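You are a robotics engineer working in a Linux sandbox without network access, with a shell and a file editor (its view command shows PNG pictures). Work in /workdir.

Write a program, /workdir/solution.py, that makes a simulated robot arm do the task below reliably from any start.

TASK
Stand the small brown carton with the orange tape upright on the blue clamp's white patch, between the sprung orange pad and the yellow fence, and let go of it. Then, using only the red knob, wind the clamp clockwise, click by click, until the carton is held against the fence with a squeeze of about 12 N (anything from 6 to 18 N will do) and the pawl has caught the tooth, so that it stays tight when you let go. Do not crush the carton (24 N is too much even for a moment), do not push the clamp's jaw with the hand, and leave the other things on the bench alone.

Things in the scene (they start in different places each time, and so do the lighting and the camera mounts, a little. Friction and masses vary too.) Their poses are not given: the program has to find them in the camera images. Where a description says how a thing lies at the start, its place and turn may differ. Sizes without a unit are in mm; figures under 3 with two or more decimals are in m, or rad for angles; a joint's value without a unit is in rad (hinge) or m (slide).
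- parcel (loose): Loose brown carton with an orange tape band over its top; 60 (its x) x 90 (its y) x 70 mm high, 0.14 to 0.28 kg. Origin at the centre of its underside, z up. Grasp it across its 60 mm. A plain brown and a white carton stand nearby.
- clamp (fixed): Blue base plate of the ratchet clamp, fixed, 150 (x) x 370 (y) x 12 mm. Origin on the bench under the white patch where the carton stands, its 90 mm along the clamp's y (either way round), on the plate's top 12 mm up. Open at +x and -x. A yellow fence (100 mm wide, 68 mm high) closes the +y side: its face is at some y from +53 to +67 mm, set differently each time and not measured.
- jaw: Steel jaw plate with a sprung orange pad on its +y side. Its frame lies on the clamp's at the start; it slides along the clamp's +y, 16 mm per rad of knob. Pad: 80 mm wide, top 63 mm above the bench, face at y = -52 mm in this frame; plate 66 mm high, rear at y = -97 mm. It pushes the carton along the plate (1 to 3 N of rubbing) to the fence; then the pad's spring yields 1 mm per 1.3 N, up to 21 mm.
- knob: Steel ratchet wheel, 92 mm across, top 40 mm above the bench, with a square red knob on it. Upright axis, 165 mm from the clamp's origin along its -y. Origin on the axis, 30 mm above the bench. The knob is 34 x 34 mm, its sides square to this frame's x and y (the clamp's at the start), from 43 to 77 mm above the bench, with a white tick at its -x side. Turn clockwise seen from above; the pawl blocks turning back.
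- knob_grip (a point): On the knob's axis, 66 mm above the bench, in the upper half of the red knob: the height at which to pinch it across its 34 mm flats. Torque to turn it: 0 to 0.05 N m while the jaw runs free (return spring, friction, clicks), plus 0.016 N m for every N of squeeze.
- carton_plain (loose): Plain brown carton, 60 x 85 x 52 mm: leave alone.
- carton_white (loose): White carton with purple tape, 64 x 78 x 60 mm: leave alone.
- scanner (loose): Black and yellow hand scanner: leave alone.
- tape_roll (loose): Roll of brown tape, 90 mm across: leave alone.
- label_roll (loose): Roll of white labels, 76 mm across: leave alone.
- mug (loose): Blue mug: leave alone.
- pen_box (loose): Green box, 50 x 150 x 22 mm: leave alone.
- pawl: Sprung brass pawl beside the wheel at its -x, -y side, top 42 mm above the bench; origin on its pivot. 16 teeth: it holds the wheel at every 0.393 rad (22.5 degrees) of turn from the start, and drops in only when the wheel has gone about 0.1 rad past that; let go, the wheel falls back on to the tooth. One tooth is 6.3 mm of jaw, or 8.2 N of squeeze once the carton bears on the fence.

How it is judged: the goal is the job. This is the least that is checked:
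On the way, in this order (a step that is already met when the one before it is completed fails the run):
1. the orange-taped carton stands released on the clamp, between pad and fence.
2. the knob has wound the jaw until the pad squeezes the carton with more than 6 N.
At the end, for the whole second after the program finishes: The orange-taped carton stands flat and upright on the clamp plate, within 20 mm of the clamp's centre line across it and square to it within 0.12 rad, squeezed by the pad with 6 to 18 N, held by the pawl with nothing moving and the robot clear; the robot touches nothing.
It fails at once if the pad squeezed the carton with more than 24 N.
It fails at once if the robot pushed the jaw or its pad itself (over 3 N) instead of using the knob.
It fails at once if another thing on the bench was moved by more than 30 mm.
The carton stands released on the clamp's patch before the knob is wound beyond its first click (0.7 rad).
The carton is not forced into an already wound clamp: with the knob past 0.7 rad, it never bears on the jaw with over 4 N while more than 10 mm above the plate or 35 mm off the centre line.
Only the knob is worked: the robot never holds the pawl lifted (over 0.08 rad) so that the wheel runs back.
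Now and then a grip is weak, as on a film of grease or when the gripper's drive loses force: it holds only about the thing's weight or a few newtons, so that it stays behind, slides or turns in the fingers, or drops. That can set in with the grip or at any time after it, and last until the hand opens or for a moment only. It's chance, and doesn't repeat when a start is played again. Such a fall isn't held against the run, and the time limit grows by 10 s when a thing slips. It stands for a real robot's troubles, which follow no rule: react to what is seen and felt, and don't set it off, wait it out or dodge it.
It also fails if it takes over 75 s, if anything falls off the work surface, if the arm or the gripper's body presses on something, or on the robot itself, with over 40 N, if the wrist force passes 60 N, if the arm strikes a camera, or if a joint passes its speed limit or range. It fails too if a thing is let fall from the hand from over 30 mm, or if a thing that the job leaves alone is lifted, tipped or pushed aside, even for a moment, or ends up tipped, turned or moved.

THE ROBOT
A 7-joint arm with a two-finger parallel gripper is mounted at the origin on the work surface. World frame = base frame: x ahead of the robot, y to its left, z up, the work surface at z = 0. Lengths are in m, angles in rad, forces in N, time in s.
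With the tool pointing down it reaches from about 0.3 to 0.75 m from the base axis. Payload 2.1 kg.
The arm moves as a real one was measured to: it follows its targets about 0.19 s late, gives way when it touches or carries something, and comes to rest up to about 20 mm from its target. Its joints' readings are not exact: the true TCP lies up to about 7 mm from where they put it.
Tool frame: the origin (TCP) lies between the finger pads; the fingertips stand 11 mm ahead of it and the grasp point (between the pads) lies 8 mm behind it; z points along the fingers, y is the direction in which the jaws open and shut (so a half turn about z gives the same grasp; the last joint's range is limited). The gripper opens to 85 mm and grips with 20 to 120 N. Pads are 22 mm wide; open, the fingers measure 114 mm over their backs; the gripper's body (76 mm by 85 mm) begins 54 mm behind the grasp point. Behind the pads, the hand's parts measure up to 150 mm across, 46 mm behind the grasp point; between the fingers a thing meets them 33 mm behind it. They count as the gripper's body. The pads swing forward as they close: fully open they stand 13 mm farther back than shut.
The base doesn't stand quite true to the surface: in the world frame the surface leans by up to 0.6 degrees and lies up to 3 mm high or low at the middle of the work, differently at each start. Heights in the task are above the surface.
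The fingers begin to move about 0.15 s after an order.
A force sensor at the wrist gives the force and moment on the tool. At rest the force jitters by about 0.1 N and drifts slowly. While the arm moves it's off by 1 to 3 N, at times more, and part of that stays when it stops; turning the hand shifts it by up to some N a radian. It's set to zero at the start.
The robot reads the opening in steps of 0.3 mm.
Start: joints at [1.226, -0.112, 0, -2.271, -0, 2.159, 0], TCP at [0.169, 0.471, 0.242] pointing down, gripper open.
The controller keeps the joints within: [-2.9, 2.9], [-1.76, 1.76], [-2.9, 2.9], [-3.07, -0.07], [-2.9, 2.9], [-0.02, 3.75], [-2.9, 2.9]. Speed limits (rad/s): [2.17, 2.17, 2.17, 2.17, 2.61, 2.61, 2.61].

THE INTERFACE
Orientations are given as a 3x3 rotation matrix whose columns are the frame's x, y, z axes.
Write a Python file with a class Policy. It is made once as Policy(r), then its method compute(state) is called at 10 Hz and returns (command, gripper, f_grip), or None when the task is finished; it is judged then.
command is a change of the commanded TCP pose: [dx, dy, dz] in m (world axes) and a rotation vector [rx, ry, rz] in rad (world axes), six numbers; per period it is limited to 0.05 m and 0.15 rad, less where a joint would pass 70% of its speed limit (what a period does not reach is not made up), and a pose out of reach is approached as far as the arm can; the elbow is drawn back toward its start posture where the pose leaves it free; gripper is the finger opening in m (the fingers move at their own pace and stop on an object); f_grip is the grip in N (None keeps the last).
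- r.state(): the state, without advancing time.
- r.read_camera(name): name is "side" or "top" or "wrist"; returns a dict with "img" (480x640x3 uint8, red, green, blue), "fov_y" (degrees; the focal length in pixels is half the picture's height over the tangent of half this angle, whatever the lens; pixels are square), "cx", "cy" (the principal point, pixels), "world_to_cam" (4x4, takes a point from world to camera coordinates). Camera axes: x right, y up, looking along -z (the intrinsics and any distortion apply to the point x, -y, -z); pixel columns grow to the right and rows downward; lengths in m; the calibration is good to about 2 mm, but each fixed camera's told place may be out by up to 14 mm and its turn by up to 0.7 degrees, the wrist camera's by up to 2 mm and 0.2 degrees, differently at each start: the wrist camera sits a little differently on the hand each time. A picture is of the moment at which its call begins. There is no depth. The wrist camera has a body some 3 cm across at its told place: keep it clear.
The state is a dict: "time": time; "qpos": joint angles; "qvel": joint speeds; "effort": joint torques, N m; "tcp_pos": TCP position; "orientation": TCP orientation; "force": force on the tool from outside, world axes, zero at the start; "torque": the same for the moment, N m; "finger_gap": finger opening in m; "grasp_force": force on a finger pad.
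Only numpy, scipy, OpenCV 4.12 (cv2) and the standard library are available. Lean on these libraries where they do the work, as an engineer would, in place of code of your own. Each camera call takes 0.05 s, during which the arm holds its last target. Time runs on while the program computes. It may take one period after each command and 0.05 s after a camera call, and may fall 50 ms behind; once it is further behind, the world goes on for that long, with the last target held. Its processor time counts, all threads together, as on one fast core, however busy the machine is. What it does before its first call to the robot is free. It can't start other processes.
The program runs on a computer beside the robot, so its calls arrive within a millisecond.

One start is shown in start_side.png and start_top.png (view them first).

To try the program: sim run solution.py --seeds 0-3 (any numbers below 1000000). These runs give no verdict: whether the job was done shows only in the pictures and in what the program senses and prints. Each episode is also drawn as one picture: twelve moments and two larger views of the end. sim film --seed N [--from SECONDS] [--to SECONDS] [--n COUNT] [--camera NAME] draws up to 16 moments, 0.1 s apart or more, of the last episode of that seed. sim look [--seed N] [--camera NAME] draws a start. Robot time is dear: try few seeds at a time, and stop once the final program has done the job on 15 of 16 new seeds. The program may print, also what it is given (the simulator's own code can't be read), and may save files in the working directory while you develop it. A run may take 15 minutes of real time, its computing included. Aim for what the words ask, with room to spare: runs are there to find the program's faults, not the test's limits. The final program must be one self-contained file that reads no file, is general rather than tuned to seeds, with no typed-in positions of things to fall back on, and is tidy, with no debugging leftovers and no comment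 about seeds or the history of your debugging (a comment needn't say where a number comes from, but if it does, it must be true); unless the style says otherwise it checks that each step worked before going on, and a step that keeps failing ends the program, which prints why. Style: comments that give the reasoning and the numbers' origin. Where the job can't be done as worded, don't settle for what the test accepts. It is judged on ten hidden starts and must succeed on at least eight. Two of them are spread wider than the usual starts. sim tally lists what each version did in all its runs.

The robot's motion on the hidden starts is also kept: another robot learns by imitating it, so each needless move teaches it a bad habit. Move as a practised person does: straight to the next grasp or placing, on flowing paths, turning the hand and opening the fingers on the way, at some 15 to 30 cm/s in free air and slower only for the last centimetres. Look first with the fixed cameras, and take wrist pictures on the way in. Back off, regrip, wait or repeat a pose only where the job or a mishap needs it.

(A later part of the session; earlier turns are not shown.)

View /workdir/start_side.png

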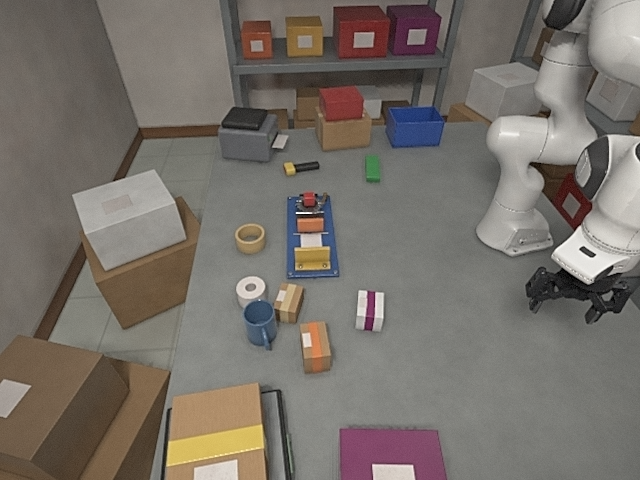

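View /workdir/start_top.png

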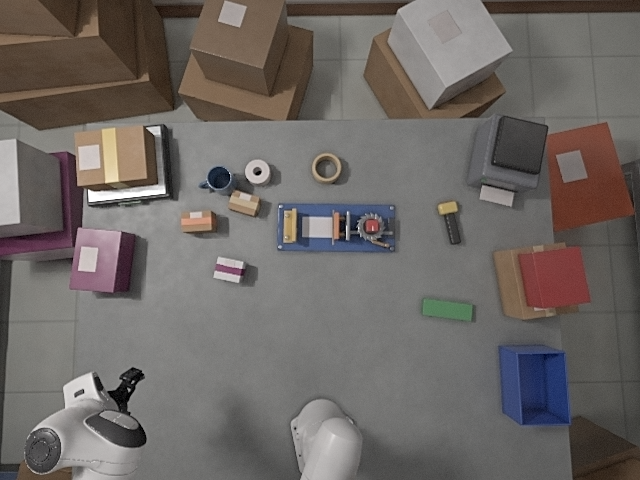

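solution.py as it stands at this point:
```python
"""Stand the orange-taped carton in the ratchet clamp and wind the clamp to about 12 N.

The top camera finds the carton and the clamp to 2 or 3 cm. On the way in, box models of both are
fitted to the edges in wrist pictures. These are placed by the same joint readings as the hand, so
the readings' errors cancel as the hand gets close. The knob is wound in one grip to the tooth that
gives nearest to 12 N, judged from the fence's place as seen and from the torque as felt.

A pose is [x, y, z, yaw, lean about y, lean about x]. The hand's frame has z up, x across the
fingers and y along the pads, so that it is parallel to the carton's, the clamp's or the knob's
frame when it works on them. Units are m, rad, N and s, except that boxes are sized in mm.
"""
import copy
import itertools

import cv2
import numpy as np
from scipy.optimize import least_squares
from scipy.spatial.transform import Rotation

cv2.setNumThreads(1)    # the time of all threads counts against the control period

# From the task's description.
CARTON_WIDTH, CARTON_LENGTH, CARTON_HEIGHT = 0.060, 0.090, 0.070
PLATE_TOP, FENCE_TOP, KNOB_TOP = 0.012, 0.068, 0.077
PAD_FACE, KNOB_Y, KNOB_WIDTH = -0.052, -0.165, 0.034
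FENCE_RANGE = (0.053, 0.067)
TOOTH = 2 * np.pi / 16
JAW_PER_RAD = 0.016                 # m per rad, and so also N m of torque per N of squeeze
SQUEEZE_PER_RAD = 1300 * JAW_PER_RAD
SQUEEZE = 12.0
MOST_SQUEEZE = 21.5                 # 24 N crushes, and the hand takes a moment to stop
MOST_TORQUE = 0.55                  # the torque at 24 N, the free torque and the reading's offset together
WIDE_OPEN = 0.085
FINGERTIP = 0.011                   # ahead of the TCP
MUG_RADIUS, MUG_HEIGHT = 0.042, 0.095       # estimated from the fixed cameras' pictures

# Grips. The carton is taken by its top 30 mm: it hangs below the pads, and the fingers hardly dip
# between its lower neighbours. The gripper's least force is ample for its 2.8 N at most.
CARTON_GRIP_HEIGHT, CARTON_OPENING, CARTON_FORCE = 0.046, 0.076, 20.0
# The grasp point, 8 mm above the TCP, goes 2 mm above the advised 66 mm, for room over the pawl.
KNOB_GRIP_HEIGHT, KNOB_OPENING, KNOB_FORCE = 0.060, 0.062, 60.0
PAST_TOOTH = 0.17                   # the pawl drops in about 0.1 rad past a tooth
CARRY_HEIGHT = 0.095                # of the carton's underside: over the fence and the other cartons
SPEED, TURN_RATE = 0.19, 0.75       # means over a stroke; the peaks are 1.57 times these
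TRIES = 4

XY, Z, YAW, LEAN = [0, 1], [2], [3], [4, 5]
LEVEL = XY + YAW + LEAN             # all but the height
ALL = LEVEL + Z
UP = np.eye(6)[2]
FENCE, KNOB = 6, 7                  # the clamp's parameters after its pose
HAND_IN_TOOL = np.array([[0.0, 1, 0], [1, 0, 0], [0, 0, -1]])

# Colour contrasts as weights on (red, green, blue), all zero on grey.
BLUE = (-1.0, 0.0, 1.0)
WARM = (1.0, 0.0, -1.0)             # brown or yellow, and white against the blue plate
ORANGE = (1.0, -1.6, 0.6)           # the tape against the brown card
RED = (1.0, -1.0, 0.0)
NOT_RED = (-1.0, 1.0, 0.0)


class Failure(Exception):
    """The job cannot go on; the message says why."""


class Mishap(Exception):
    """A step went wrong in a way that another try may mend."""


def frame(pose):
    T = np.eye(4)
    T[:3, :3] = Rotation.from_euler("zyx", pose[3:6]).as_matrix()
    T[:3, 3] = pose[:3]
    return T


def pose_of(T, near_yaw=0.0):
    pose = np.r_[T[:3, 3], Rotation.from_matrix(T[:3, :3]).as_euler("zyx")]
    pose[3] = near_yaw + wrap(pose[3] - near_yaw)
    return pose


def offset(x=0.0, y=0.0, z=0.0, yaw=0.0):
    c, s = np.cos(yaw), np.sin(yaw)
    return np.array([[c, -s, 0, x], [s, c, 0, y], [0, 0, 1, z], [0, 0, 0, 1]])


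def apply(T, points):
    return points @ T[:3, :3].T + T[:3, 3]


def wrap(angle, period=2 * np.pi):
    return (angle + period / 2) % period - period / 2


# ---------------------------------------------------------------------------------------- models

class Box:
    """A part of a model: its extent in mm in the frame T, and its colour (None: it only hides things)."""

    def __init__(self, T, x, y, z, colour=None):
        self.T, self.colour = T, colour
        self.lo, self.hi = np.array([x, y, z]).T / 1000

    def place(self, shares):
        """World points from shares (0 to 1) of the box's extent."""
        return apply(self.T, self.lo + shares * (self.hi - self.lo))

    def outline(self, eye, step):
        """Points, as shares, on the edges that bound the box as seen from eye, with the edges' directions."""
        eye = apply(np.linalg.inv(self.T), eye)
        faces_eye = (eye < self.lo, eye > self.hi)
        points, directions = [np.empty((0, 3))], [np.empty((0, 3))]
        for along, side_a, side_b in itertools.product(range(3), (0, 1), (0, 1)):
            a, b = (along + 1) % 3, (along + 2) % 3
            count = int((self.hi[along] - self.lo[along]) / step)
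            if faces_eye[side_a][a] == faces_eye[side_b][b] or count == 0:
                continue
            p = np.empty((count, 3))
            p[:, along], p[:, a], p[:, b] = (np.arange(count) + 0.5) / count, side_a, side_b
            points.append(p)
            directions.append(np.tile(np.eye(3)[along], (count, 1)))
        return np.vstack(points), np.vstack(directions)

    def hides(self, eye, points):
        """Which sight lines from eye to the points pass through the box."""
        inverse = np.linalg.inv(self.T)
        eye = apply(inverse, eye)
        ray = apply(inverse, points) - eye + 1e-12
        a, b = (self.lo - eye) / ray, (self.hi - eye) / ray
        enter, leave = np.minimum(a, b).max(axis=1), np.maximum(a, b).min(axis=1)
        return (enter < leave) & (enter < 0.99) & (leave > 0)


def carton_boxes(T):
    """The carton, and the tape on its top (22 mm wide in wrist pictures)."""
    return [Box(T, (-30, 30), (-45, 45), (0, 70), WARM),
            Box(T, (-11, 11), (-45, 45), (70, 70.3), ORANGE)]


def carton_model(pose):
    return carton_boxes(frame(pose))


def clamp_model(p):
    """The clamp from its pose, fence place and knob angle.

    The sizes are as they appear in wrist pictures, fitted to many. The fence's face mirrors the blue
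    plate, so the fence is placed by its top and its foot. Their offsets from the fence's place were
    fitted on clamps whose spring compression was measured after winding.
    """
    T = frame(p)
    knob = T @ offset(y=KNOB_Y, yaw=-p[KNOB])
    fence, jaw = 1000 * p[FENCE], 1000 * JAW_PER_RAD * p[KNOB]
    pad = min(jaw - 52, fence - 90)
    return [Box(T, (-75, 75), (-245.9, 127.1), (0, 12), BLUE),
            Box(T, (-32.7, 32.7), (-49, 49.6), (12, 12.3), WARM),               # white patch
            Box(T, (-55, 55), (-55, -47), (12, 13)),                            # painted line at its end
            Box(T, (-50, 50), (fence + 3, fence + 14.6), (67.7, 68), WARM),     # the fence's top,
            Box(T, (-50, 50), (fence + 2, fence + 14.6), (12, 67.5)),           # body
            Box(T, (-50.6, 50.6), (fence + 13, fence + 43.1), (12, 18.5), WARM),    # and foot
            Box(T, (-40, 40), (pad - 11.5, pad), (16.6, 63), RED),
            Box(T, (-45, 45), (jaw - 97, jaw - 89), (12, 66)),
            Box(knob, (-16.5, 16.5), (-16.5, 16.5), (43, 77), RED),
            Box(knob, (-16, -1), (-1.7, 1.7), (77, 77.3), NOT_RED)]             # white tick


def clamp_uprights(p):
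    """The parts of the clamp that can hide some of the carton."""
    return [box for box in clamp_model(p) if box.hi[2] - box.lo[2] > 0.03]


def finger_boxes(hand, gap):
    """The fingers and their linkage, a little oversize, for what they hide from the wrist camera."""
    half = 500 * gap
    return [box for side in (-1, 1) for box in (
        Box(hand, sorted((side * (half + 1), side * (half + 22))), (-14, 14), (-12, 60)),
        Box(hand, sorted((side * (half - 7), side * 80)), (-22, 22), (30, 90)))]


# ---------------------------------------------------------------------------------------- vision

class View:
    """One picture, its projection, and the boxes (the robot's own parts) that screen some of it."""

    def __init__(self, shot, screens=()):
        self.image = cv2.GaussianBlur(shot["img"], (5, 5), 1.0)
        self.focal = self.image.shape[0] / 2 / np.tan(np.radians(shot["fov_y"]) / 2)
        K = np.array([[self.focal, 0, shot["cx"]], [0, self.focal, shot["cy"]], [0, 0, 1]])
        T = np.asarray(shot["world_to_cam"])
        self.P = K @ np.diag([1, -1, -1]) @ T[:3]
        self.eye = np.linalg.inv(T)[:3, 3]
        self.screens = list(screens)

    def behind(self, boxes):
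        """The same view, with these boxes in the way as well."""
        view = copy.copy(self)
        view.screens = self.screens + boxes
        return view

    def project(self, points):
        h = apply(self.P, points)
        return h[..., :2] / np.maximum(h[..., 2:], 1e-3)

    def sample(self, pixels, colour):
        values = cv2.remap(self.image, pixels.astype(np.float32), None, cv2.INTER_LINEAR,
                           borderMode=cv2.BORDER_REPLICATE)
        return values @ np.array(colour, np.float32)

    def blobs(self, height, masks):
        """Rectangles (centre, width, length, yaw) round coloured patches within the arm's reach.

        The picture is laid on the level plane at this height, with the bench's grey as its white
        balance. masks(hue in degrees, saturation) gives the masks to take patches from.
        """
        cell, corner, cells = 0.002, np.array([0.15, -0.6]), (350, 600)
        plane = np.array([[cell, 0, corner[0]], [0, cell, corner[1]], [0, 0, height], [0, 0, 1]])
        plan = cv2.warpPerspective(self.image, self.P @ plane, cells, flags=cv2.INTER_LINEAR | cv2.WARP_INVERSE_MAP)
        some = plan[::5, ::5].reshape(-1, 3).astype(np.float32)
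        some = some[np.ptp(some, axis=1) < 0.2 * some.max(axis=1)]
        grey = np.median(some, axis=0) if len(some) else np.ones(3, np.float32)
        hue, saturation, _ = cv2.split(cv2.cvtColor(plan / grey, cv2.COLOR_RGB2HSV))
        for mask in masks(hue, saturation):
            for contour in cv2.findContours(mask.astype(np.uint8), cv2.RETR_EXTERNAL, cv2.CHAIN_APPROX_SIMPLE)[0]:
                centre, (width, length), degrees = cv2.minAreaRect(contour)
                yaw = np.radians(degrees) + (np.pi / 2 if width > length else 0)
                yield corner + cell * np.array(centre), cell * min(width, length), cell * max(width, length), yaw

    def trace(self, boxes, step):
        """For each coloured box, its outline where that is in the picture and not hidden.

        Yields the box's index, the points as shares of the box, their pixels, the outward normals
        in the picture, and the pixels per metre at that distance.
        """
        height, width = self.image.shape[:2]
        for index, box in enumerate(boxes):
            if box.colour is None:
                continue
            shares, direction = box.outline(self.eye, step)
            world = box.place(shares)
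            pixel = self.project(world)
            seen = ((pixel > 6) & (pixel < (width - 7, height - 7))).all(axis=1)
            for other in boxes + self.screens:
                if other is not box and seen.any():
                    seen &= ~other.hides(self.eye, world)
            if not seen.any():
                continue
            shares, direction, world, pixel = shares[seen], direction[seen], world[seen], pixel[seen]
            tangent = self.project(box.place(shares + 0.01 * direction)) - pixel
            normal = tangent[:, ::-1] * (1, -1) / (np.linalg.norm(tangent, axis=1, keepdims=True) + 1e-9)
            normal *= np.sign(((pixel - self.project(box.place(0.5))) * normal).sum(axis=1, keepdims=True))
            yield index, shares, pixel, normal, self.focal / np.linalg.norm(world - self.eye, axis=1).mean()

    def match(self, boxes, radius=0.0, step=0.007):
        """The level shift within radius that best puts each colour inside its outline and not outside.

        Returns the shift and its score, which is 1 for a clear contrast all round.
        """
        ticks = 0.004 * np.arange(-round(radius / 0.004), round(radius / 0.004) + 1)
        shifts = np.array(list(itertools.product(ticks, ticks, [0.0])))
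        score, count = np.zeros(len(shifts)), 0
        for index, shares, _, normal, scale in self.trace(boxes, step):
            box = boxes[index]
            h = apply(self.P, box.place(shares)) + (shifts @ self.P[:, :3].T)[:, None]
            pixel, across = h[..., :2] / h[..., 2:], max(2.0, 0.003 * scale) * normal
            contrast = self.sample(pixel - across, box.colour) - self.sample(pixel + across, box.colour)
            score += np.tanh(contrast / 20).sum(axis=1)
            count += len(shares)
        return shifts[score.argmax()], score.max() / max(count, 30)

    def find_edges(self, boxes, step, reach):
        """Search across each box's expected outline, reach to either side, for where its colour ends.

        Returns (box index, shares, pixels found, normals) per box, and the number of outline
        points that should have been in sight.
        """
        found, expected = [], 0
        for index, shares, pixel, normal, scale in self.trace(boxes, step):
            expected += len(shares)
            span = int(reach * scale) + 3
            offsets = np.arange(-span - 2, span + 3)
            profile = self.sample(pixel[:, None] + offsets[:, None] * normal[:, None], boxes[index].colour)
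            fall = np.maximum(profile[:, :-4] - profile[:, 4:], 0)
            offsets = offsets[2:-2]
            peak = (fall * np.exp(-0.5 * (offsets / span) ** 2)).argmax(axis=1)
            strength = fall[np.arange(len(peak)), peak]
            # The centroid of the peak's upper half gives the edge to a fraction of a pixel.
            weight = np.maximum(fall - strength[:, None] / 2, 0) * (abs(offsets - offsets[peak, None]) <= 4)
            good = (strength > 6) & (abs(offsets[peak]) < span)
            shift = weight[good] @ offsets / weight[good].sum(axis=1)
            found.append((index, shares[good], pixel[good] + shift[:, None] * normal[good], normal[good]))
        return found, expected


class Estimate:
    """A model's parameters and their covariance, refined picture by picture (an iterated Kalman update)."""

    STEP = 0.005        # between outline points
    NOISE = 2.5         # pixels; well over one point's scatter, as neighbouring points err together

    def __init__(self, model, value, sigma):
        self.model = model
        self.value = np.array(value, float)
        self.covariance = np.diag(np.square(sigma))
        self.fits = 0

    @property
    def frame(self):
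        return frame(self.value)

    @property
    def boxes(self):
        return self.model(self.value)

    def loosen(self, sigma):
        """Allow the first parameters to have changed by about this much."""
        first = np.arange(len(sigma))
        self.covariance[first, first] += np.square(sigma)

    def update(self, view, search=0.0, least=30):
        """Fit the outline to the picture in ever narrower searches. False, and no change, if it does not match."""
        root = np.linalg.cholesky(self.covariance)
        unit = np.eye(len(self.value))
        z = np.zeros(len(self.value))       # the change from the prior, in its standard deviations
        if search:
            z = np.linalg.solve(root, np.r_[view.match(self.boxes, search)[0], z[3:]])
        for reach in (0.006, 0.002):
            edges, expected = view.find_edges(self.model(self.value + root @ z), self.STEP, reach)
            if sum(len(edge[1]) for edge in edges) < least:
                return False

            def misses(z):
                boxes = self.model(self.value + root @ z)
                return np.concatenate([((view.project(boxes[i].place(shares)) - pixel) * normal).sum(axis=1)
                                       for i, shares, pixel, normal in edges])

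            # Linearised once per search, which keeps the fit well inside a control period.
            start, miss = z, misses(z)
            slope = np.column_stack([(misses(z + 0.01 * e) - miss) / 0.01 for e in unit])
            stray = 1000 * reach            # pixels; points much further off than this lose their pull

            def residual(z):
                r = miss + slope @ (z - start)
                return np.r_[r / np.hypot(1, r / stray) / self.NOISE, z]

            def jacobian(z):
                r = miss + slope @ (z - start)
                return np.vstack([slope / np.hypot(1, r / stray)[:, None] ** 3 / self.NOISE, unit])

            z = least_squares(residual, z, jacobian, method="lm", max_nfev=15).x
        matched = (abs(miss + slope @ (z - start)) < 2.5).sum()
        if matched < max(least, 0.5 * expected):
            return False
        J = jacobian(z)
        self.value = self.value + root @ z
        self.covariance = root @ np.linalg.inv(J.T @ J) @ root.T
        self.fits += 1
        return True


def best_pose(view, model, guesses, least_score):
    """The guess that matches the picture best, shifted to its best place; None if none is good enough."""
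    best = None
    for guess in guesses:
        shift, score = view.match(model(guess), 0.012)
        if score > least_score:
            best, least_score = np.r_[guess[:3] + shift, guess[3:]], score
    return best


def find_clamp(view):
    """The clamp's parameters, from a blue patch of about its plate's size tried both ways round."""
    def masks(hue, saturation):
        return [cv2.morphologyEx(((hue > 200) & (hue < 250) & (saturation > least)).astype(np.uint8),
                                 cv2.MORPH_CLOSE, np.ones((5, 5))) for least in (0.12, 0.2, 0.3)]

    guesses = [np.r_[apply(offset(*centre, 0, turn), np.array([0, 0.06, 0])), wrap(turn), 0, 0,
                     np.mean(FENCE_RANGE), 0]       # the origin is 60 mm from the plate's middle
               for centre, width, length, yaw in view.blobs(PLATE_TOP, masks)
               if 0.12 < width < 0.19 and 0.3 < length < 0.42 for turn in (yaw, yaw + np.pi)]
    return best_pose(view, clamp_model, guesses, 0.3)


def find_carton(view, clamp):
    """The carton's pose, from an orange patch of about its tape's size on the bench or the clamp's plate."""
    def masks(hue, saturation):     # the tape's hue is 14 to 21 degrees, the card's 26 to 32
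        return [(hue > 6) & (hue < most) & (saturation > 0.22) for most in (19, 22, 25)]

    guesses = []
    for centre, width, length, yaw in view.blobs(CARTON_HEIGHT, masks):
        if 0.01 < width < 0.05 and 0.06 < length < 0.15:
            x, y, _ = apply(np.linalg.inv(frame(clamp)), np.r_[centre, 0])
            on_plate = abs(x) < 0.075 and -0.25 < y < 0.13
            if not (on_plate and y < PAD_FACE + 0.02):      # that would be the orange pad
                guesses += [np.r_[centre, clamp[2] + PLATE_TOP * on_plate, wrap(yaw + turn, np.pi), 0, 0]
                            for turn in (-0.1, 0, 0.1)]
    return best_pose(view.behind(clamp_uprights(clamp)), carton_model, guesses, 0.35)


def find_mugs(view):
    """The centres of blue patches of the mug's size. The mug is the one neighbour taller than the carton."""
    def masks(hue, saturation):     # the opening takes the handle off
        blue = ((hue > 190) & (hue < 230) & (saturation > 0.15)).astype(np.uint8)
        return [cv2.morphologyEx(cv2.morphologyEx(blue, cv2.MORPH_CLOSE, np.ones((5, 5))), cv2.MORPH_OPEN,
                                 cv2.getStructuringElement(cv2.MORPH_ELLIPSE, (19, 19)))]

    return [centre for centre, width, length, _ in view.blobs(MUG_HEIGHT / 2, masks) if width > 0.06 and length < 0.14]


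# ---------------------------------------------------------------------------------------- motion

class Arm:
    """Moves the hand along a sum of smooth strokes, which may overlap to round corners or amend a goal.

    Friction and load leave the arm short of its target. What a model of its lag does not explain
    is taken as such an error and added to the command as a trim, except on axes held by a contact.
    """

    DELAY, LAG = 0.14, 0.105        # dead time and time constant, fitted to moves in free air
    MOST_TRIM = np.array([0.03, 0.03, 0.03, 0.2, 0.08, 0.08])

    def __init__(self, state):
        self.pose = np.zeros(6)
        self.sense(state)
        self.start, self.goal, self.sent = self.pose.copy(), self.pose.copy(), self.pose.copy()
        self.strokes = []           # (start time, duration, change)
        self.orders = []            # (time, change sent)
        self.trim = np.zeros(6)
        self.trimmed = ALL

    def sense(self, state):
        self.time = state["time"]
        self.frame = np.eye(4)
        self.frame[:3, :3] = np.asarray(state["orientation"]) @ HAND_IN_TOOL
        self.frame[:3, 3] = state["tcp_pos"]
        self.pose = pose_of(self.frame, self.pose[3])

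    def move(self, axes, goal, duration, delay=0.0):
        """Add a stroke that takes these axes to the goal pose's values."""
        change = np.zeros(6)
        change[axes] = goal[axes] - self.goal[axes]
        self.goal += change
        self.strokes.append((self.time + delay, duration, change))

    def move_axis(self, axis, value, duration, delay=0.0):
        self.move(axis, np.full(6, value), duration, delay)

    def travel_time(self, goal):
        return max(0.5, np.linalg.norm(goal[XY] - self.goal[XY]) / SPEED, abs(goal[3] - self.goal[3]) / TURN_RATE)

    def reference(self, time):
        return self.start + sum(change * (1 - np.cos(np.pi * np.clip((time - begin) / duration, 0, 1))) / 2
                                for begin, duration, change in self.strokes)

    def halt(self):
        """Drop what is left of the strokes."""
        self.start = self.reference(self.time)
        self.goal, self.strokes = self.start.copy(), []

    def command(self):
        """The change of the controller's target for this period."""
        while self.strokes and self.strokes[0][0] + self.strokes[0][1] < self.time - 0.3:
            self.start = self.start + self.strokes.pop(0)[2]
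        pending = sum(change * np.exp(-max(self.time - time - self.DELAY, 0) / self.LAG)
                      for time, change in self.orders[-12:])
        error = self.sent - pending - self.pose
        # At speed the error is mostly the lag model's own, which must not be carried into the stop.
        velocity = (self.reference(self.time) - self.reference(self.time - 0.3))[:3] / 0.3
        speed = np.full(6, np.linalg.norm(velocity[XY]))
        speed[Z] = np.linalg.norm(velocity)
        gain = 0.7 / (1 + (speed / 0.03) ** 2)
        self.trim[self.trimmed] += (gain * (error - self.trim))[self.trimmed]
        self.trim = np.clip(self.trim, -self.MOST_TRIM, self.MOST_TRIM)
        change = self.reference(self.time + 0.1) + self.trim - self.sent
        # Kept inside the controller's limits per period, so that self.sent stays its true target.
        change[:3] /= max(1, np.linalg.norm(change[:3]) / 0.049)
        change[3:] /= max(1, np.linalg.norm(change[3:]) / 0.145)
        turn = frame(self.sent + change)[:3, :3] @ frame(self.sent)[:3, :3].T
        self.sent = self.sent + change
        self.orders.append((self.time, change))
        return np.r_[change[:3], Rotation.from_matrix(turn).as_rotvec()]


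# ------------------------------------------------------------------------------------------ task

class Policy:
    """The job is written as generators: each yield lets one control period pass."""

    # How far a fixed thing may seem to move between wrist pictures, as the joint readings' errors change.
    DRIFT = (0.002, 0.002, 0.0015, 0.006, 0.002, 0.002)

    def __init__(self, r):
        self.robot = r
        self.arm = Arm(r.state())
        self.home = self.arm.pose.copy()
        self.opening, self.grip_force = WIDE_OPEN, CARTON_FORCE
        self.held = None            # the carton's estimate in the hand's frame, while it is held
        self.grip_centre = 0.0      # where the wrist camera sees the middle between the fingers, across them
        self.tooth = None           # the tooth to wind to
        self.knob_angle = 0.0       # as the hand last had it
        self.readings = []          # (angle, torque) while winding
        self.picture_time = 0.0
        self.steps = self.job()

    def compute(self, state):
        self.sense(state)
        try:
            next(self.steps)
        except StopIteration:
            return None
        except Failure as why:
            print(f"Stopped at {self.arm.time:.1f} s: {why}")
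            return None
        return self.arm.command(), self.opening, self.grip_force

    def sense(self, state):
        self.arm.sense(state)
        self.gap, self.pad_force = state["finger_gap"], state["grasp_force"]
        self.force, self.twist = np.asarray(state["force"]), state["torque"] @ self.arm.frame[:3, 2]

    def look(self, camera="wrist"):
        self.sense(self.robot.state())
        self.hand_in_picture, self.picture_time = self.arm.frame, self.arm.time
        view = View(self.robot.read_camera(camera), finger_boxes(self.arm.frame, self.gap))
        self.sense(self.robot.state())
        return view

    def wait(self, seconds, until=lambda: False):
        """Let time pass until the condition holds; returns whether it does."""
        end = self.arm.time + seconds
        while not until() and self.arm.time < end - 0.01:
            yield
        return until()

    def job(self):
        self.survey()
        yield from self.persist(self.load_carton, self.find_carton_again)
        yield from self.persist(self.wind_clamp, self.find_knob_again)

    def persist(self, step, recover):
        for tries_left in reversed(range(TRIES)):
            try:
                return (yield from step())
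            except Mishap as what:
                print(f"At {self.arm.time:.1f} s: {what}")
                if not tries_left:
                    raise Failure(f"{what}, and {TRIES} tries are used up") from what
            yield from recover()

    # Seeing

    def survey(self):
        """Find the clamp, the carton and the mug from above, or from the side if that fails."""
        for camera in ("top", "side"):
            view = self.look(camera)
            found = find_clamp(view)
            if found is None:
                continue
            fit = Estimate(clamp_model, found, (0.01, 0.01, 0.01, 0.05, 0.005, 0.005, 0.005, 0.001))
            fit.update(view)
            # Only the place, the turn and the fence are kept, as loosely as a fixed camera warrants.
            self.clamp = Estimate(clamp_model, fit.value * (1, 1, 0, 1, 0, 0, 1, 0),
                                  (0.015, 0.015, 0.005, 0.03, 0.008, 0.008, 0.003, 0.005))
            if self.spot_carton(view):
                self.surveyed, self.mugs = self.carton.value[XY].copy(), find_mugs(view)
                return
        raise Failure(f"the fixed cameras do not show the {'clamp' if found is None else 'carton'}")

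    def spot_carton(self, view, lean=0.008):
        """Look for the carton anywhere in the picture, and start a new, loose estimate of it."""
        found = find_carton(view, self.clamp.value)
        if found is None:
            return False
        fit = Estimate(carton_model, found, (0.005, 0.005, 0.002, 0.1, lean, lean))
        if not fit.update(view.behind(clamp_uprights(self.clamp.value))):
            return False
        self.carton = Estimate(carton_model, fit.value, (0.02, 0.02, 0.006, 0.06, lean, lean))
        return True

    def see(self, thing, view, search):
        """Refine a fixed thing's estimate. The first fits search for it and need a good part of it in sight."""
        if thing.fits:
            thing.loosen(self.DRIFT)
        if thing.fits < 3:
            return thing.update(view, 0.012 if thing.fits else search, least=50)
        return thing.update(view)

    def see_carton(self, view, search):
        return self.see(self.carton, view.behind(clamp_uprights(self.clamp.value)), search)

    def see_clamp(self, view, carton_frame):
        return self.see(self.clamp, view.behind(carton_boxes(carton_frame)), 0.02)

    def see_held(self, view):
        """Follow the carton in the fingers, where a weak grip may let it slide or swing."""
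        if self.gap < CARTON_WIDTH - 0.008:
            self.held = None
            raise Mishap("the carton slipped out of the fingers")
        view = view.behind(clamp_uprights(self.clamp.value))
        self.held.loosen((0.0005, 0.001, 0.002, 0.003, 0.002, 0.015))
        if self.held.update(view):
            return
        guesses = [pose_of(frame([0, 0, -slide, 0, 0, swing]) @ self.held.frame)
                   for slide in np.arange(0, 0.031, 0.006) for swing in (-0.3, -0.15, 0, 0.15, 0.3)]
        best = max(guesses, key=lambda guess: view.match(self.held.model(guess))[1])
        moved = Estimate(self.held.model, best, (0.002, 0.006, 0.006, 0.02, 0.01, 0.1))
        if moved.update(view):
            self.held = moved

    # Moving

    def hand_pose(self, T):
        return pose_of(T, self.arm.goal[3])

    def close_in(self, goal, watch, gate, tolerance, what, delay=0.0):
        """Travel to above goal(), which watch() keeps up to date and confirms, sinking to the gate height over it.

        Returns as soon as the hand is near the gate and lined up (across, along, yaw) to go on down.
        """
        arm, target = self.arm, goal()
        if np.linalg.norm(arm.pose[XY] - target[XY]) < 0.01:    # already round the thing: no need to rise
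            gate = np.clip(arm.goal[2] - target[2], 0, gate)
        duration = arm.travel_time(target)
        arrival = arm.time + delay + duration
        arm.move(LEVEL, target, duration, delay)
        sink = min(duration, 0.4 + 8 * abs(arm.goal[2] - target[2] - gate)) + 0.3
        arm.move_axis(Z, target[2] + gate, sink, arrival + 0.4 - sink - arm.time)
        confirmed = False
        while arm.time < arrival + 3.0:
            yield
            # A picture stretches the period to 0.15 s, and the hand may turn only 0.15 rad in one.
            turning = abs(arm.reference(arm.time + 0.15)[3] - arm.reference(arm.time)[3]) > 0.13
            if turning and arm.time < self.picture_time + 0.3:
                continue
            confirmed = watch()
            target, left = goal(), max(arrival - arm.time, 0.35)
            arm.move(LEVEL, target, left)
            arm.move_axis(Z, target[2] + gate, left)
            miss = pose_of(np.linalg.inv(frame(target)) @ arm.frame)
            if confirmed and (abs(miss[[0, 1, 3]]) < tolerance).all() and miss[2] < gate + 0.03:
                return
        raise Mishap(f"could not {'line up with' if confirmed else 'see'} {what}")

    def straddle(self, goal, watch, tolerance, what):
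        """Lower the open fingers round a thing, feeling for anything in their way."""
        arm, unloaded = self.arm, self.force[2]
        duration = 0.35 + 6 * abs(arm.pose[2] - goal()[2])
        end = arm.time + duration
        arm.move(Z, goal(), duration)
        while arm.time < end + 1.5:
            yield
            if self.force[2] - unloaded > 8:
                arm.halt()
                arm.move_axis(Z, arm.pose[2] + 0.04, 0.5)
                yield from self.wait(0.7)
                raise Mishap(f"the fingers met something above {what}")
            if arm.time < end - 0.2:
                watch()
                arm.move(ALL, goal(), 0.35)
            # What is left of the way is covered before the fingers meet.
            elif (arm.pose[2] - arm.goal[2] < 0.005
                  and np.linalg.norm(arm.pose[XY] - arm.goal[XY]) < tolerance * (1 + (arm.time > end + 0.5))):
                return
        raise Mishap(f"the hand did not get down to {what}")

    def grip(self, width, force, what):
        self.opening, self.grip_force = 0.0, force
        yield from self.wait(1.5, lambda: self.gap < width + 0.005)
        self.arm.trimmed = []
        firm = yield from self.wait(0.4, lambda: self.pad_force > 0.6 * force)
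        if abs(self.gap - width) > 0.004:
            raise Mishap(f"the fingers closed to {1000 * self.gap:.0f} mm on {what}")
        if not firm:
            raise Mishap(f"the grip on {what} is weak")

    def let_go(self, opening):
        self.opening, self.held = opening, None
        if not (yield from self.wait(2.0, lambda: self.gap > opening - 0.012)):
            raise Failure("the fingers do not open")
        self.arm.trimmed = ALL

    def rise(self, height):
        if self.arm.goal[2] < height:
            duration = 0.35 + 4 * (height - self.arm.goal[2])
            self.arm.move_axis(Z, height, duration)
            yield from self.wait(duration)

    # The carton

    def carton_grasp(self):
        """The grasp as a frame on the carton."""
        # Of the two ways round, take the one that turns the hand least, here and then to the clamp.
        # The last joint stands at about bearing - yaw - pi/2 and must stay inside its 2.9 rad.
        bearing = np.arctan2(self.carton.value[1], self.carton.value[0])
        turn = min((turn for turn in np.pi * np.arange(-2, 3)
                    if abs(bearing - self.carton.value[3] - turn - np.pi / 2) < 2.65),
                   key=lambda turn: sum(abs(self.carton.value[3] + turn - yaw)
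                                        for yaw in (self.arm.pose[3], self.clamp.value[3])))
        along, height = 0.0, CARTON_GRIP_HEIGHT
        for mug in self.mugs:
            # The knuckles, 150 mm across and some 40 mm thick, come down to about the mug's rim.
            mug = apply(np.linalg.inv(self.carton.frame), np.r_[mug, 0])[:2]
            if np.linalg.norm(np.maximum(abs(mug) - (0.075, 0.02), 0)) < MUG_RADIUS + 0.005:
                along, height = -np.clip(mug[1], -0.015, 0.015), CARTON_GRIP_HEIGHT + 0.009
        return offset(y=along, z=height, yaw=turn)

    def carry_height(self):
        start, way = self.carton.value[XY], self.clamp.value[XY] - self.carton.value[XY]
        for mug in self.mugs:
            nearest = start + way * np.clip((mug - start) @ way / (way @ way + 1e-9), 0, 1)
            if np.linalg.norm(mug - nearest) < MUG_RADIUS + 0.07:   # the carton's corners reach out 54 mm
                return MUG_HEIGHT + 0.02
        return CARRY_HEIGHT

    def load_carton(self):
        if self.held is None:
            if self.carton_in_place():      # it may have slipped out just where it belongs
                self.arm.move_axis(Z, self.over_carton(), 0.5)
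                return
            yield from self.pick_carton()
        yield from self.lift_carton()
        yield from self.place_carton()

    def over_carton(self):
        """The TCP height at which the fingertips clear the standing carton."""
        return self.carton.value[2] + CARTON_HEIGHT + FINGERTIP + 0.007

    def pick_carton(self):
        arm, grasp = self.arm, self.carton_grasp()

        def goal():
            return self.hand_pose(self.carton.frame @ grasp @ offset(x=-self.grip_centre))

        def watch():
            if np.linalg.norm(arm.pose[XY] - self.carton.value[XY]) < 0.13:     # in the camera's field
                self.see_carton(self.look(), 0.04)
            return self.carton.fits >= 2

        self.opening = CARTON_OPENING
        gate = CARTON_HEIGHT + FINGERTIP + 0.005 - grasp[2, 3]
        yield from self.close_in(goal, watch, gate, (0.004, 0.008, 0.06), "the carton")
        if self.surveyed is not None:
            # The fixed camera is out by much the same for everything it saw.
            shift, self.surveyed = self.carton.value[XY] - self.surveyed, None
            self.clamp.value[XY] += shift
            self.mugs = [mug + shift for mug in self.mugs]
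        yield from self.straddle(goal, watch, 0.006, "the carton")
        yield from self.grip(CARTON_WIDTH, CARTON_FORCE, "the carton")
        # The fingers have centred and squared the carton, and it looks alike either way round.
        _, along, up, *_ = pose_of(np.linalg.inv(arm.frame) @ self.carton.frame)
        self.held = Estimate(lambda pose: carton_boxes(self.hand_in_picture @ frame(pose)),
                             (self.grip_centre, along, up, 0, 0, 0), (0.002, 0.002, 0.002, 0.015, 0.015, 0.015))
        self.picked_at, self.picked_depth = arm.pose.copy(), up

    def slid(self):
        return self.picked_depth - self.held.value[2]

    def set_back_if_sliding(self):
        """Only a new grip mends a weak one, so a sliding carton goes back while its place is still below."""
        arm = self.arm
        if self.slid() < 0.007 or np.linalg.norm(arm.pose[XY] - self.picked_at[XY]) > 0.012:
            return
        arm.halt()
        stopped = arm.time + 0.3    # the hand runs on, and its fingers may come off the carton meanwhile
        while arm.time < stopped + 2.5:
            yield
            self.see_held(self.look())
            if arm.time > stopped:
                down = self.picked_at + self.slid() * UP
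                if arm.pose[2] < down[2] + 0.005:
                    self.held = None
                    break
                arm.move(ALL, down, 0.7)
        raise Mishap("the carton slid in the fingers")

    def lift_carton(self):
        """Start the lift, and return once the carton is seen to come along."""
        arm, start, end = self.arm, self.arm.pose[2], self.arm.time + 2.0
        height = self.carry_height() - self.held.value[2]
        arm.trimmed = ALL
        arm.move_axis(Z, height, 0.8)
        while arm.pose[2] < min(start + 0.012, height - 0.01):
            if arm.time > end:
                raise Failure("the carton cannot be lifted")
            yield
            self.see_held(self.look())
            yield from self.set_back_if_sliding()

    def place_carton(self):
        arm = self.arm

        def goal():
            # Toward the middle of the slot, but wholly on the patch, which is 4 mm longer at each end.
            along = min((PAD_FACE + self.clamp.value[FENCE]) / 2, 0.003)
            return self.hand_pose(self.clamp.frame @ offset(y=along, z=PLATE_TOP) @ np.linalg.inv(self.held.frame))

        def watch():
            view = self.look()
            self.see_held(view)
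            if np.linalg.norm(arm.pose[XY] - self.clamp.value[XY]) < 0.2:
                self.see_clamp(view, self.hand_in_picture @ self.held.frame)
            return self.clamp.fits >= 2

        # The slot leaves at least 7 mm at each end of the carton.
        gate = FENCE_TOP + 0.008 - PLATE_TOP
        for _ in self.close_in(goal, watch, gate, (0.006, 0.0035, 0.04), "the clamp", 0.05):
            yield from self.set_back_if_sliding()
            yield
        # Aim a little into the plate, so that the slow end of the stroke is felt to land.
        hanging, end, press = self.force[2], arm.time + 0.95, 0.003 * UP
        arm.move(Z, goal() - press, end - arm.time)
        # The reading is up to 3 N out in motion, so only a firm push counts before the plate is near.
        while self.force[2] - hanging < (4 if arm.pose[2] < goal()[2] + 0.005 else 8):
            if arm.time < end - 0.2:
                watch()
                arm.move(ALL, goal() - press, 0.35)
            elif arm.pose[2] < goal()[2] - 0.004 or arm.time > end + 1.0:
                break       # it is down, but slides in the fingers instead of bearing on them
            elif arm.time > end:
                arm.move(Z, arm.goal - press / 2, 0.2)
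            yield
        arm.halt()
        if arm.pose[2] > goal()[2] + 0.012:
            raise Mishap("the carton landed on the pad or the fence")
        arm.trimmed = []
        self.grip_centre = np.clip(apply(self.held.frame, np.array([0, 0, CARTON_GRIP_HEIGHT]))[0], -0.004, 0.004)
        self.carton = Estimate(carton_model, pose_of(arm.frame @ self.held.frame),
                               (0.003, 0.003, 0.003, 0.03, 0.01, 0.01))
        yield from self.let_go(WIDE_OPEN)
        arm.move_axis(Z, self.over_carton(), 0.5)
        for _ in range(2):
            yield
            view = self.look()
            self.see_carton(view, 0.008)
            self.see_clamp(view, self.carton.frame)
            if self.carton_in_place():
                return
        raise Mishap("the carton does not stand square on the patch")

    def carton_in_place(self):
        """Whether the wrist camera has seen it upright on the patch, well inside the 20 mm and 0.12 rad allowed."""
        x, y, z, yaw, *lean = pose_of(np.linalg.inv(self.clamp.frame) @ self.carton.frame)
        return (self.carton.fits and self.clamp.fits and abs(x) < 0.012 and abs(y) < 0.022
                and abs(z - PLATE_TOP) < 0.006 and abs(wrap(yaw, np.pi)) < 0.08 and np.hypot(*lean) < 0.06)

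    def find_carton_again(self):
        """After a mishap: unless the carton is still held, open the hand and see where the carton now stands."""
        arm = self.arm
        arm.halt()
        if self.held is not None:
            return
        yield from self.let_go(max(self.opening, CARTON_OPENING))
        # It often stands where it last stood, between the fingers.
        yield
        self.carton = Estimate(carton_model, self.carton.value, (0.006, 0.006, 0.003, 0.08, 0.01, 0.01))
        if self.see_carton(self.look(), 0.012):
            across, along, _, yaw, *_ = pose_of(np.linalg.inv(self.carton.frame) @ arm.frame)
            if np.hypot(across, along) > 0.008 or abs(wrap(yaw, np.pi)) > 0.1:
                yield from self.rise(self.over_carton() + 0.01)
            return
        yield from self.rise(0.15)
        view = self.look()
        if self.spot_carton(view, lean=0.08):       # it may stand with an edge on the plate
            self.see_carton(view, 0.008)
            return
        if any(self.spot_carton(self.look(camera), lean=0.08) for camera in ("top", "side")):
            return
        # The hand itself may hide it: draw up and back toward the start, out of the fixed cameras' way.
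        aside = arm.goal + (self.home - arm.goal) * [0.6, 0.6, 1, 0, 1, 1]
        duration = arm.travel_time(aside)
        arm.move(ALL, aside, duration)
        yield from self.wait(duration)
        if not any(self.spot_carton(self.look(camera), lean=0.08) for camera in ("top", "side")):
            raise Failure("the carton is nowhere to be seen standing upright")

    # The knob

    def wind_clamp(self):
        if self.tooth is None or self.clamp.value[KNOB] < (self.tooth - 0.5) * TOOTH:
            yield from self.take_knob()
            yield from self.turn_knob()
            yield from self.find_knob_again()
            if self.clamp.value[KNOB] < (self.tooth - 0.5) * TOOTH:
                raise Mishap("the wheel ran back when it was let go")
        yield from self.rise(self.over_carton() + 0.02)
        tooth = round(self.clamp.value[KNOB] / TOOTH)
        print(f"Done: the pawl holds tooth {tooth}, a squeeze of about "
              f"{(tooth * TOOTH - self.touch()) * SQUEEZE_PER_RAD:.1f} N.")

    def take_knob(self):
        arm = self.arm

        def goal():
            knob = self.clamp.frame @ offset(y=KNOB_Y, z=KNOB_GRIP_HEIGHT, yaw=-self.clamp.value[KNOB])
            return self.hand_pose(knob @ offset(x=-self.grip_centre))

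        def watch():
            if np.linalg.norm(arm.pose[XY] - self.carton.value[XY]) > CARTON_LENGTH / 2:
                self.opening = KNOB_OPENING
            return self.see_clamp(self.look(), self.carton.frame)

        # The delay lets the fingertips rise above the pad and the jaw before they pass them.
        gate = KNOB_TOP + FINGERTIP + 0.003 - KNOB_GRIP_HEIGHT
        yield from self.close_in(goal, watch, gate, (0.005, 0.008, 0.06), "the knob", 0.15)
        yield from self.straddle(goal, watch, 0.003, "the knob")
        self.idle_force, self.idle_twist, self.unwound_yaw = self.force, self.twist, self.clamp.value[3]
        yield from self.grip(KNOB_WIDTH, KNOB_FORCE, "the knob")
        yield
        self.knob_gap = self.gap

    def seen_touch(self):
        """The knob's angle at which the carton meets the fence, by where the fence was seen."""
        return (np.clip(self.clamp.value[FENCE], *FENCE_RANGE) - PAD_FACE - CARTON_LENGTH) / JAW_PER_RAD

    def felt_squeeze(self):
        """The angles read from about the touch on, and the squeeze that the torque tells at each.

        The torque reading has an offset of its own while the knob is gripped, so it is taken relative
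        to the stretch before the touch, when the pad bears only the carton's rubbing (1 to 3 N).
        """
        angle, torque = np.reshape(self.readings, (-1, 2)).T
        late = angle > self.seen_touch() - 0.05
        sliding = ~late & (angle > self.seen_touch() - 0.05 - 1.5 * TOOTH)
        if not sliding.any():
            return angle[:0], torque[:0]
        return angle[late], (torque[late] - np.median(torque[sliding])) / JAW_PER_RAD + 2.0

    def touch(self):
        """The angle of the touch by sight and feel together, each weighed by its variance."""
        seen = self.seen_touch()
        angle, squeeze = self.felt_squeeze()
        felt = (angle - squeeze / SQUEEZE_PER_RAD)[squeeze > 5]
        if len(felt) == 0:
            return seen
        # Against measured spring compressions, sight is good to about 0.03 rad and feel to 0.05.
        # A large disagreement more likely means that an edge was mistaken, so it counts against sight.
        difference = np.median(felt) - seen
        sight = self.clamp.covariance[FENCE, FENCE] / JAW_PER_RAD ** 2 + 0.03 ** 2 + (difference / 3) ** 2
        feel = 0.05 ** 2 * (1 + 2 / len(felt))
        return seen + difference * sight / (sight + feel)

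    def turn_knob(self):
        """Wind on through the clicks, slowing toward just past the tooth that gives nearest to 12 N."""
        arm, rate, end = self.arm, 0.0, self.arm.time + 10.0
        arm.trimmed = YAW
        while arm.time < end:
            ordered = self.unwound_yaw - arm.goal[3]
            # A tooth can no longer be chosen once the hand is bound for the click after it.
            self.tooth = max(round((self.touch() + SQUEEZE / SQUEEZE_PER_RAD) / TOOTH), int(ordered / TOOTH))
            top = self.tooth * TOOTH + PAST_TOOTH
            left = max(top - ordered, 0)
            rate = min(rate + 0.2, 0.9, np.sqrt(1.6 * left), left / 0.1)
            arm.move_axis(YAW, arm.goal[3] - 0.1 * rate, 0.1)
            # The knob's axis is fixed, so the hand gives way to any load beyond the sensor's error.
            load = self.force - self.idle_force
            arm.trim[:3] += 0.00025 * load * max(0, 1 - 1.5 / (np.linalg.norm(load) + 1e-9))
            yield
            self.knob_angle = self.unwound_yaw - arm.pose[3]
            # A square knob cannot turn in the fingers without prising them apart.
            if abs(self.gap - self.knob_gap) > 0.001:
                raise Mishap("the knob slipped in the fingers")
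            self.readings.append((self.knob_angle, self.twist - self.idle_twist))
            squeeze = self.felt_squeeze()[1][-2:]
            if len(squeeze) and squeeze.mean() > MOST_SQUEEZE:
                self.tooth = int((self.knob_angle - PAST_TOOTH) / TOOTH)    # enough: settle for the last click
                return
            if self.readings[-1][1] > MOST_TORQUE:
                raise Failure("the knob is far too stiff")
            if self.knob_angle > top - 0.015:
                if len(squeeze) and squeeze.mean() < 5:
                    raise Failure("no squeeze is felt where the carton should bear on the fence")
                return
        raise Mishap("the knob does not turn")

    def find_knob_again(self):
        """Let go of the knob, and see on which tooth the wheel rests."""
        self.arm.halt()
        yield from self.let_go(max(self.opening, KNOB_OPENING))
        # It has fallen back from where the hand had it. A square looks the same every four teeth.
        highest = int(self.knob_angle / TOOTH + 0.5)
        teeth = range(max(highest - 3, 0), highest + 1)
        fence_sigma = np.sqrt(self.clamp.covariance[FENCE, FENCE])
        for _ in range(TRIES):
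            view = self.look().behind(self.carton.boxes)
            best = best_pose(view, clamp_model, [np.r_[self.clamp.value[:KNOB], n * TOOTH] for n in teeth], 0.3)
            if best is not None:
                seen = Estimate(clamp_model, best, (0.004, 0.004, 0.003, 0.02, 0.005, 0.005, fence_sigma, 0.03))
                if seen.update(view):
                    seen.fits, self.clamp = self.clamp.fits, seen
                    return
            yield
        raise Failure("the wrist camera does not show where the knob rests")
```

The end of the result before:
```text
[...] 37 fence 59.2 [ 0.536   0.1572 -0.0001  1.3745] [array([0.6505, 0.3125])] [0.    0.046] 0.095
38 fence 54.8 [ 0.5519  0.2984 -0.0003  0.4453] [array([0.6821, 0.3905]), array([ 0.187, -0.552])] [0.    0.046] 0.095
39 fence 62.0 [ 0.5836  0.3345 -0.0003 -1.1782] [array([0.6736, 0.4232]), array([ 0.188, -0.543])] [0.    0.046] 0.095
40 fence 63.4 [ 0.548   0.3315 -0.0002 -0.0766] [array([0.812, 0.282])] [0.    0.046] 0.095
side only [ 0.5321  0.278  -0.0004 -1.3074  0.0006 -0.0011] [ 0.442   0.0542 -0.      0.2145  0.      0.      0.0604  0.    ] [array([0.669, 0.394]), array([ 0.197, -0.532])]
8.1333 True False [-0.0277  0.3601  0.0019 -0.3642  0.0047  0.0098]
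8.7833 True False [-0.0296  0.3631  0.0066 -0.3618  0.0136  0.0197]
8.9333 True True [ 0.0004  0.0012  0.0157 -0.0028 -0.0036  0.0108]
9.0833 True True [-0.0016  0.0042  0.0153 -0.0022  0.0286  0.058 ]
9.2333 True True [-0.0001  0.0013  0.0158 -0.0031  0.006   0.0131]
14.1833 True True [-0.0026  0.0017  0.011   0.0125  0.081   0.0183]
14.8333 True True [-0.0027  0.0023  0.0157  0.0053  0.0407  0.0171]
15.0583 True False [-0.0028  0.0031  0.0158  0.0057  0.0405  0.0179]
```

```bash
cd /workdir; sed -i 's/abs(z - PLATE_TOP) < 0.006/abs(z - PLATE_TOP) < 0.008/' solution.py
cat > inj.py <<'E'

_P2=Policy
class Policy(_P2):
    n1=n2=0
    def compute(s,st):
        o=_P2.compute(s,st)
        if o is None: return o
        p=s.p;ph=s.log['steps'][-1][3]['ph']
        if 'place' in ph and p.held is not None and s.n1==0:
            d=np.linalg.norm(p.arm.pose[:2]-p.clamp.value[:2]);D=np.linalg.norm(p.picked_at[:2]-p.clamp.value[:2])
            if 1-d/D>=DROP: s.n1=1;print('  [inject] drop',st['time'])
        if 0<s.n1<4: s.n1+=1;return o[0],.063,o[2]
        if 'turn' in ph and s.n2==0 and p.knob_angle>SLIP: s.n2=1;print('  [inject] slip',st['time'])
        if 0<s.n2<5: s.n2+=1;return o[0],.044,o[2]
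        return o
E
mk(){ (cat solution.py rec.py inj.py; echo "DROP,SLIP=$1,$2") > t.py; }; mk 0.15 1.5; sim run t.py --seeds 12; mk 0.9 0.7;  sim run t.py --seeds 16; mk 0.45 1.8;  sim run t.py --seeds 18
```

```text
seed 12: ran (25.31 s, 1.71 s of it while the program computed)
  peaks (forces smoothed over 0.04 s; joint_speed as a share of its limit): {'wrist_N': 14.22, 'joint_speed': 0.64}
  printed:
      [inject] drop 4.5333
    At 5.3 s: the carton slipped out of the fingers
      [inject] slip 17.4333
      [dev] tooth 4 seen N 9.5 felt N 9.8 peak felt 9.2 fence 55.9
    At 17.6 s: the knob slipped in the fingers
      [dev] tooth 4 seen N 9.4 felt N 9.0 peak felt 12.2 fence 55.9
    Done: the pawl holds tooth 4, a squeeze of about 9.3 N.
    d/run_1799219324762_20af.pkl
seed 12 drawn, picture: /workdir/pics/film_15_12.png
1 run
seed 16: ran (27.74 s, 4.24 s of it while the program computed)
  peaks (forces smoothed over 0.04 s; joint_speed as a share of its limit): {'wrist_N': 4.01, 'joint_speed': 0.53}
  printed:
      [inject] drop 5.7583
    At 8.8 s: could not line up with the clamp
    At 13.2 s: could not line up with the clamp
    At 17.7 s: could not line up with the clamp
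    At 22.3 s: could not line up with the clamp
    Stopped at 22.3 s: could not line up with the clamp, and 4 tries are used up
    d/run_1799219387234_8550.pkl
seed 16 drawn, picture: /workdir/pics/film_16_16.png
1 run
seed 18: ran (20.19 s, 1.64 s of it while the program computed)
  peaks (forces smoothed over 0.04 s; joint_speed as a share of its limit): {'wrist_N': 32.9, 'joint_speed': 0.56}
  printed:
      [inject] drop 5.3417
    At 6.2 s: the carton slipped out of the fingers
    At 11.0 s: the fingers met something above the carton
    At 15.2 s: the carton landed on the pad or the fence
    At 17.4 s: the carton landed on the pad or the fence
    Stopped at 17.4 s: the carton landed on the pad or the fence, and 4 tries are used up
    d/run_1799219471190_eb1c.pkl
seed 18 drawn, picture: /workdir/pics/film_17_18.png
1 run
```

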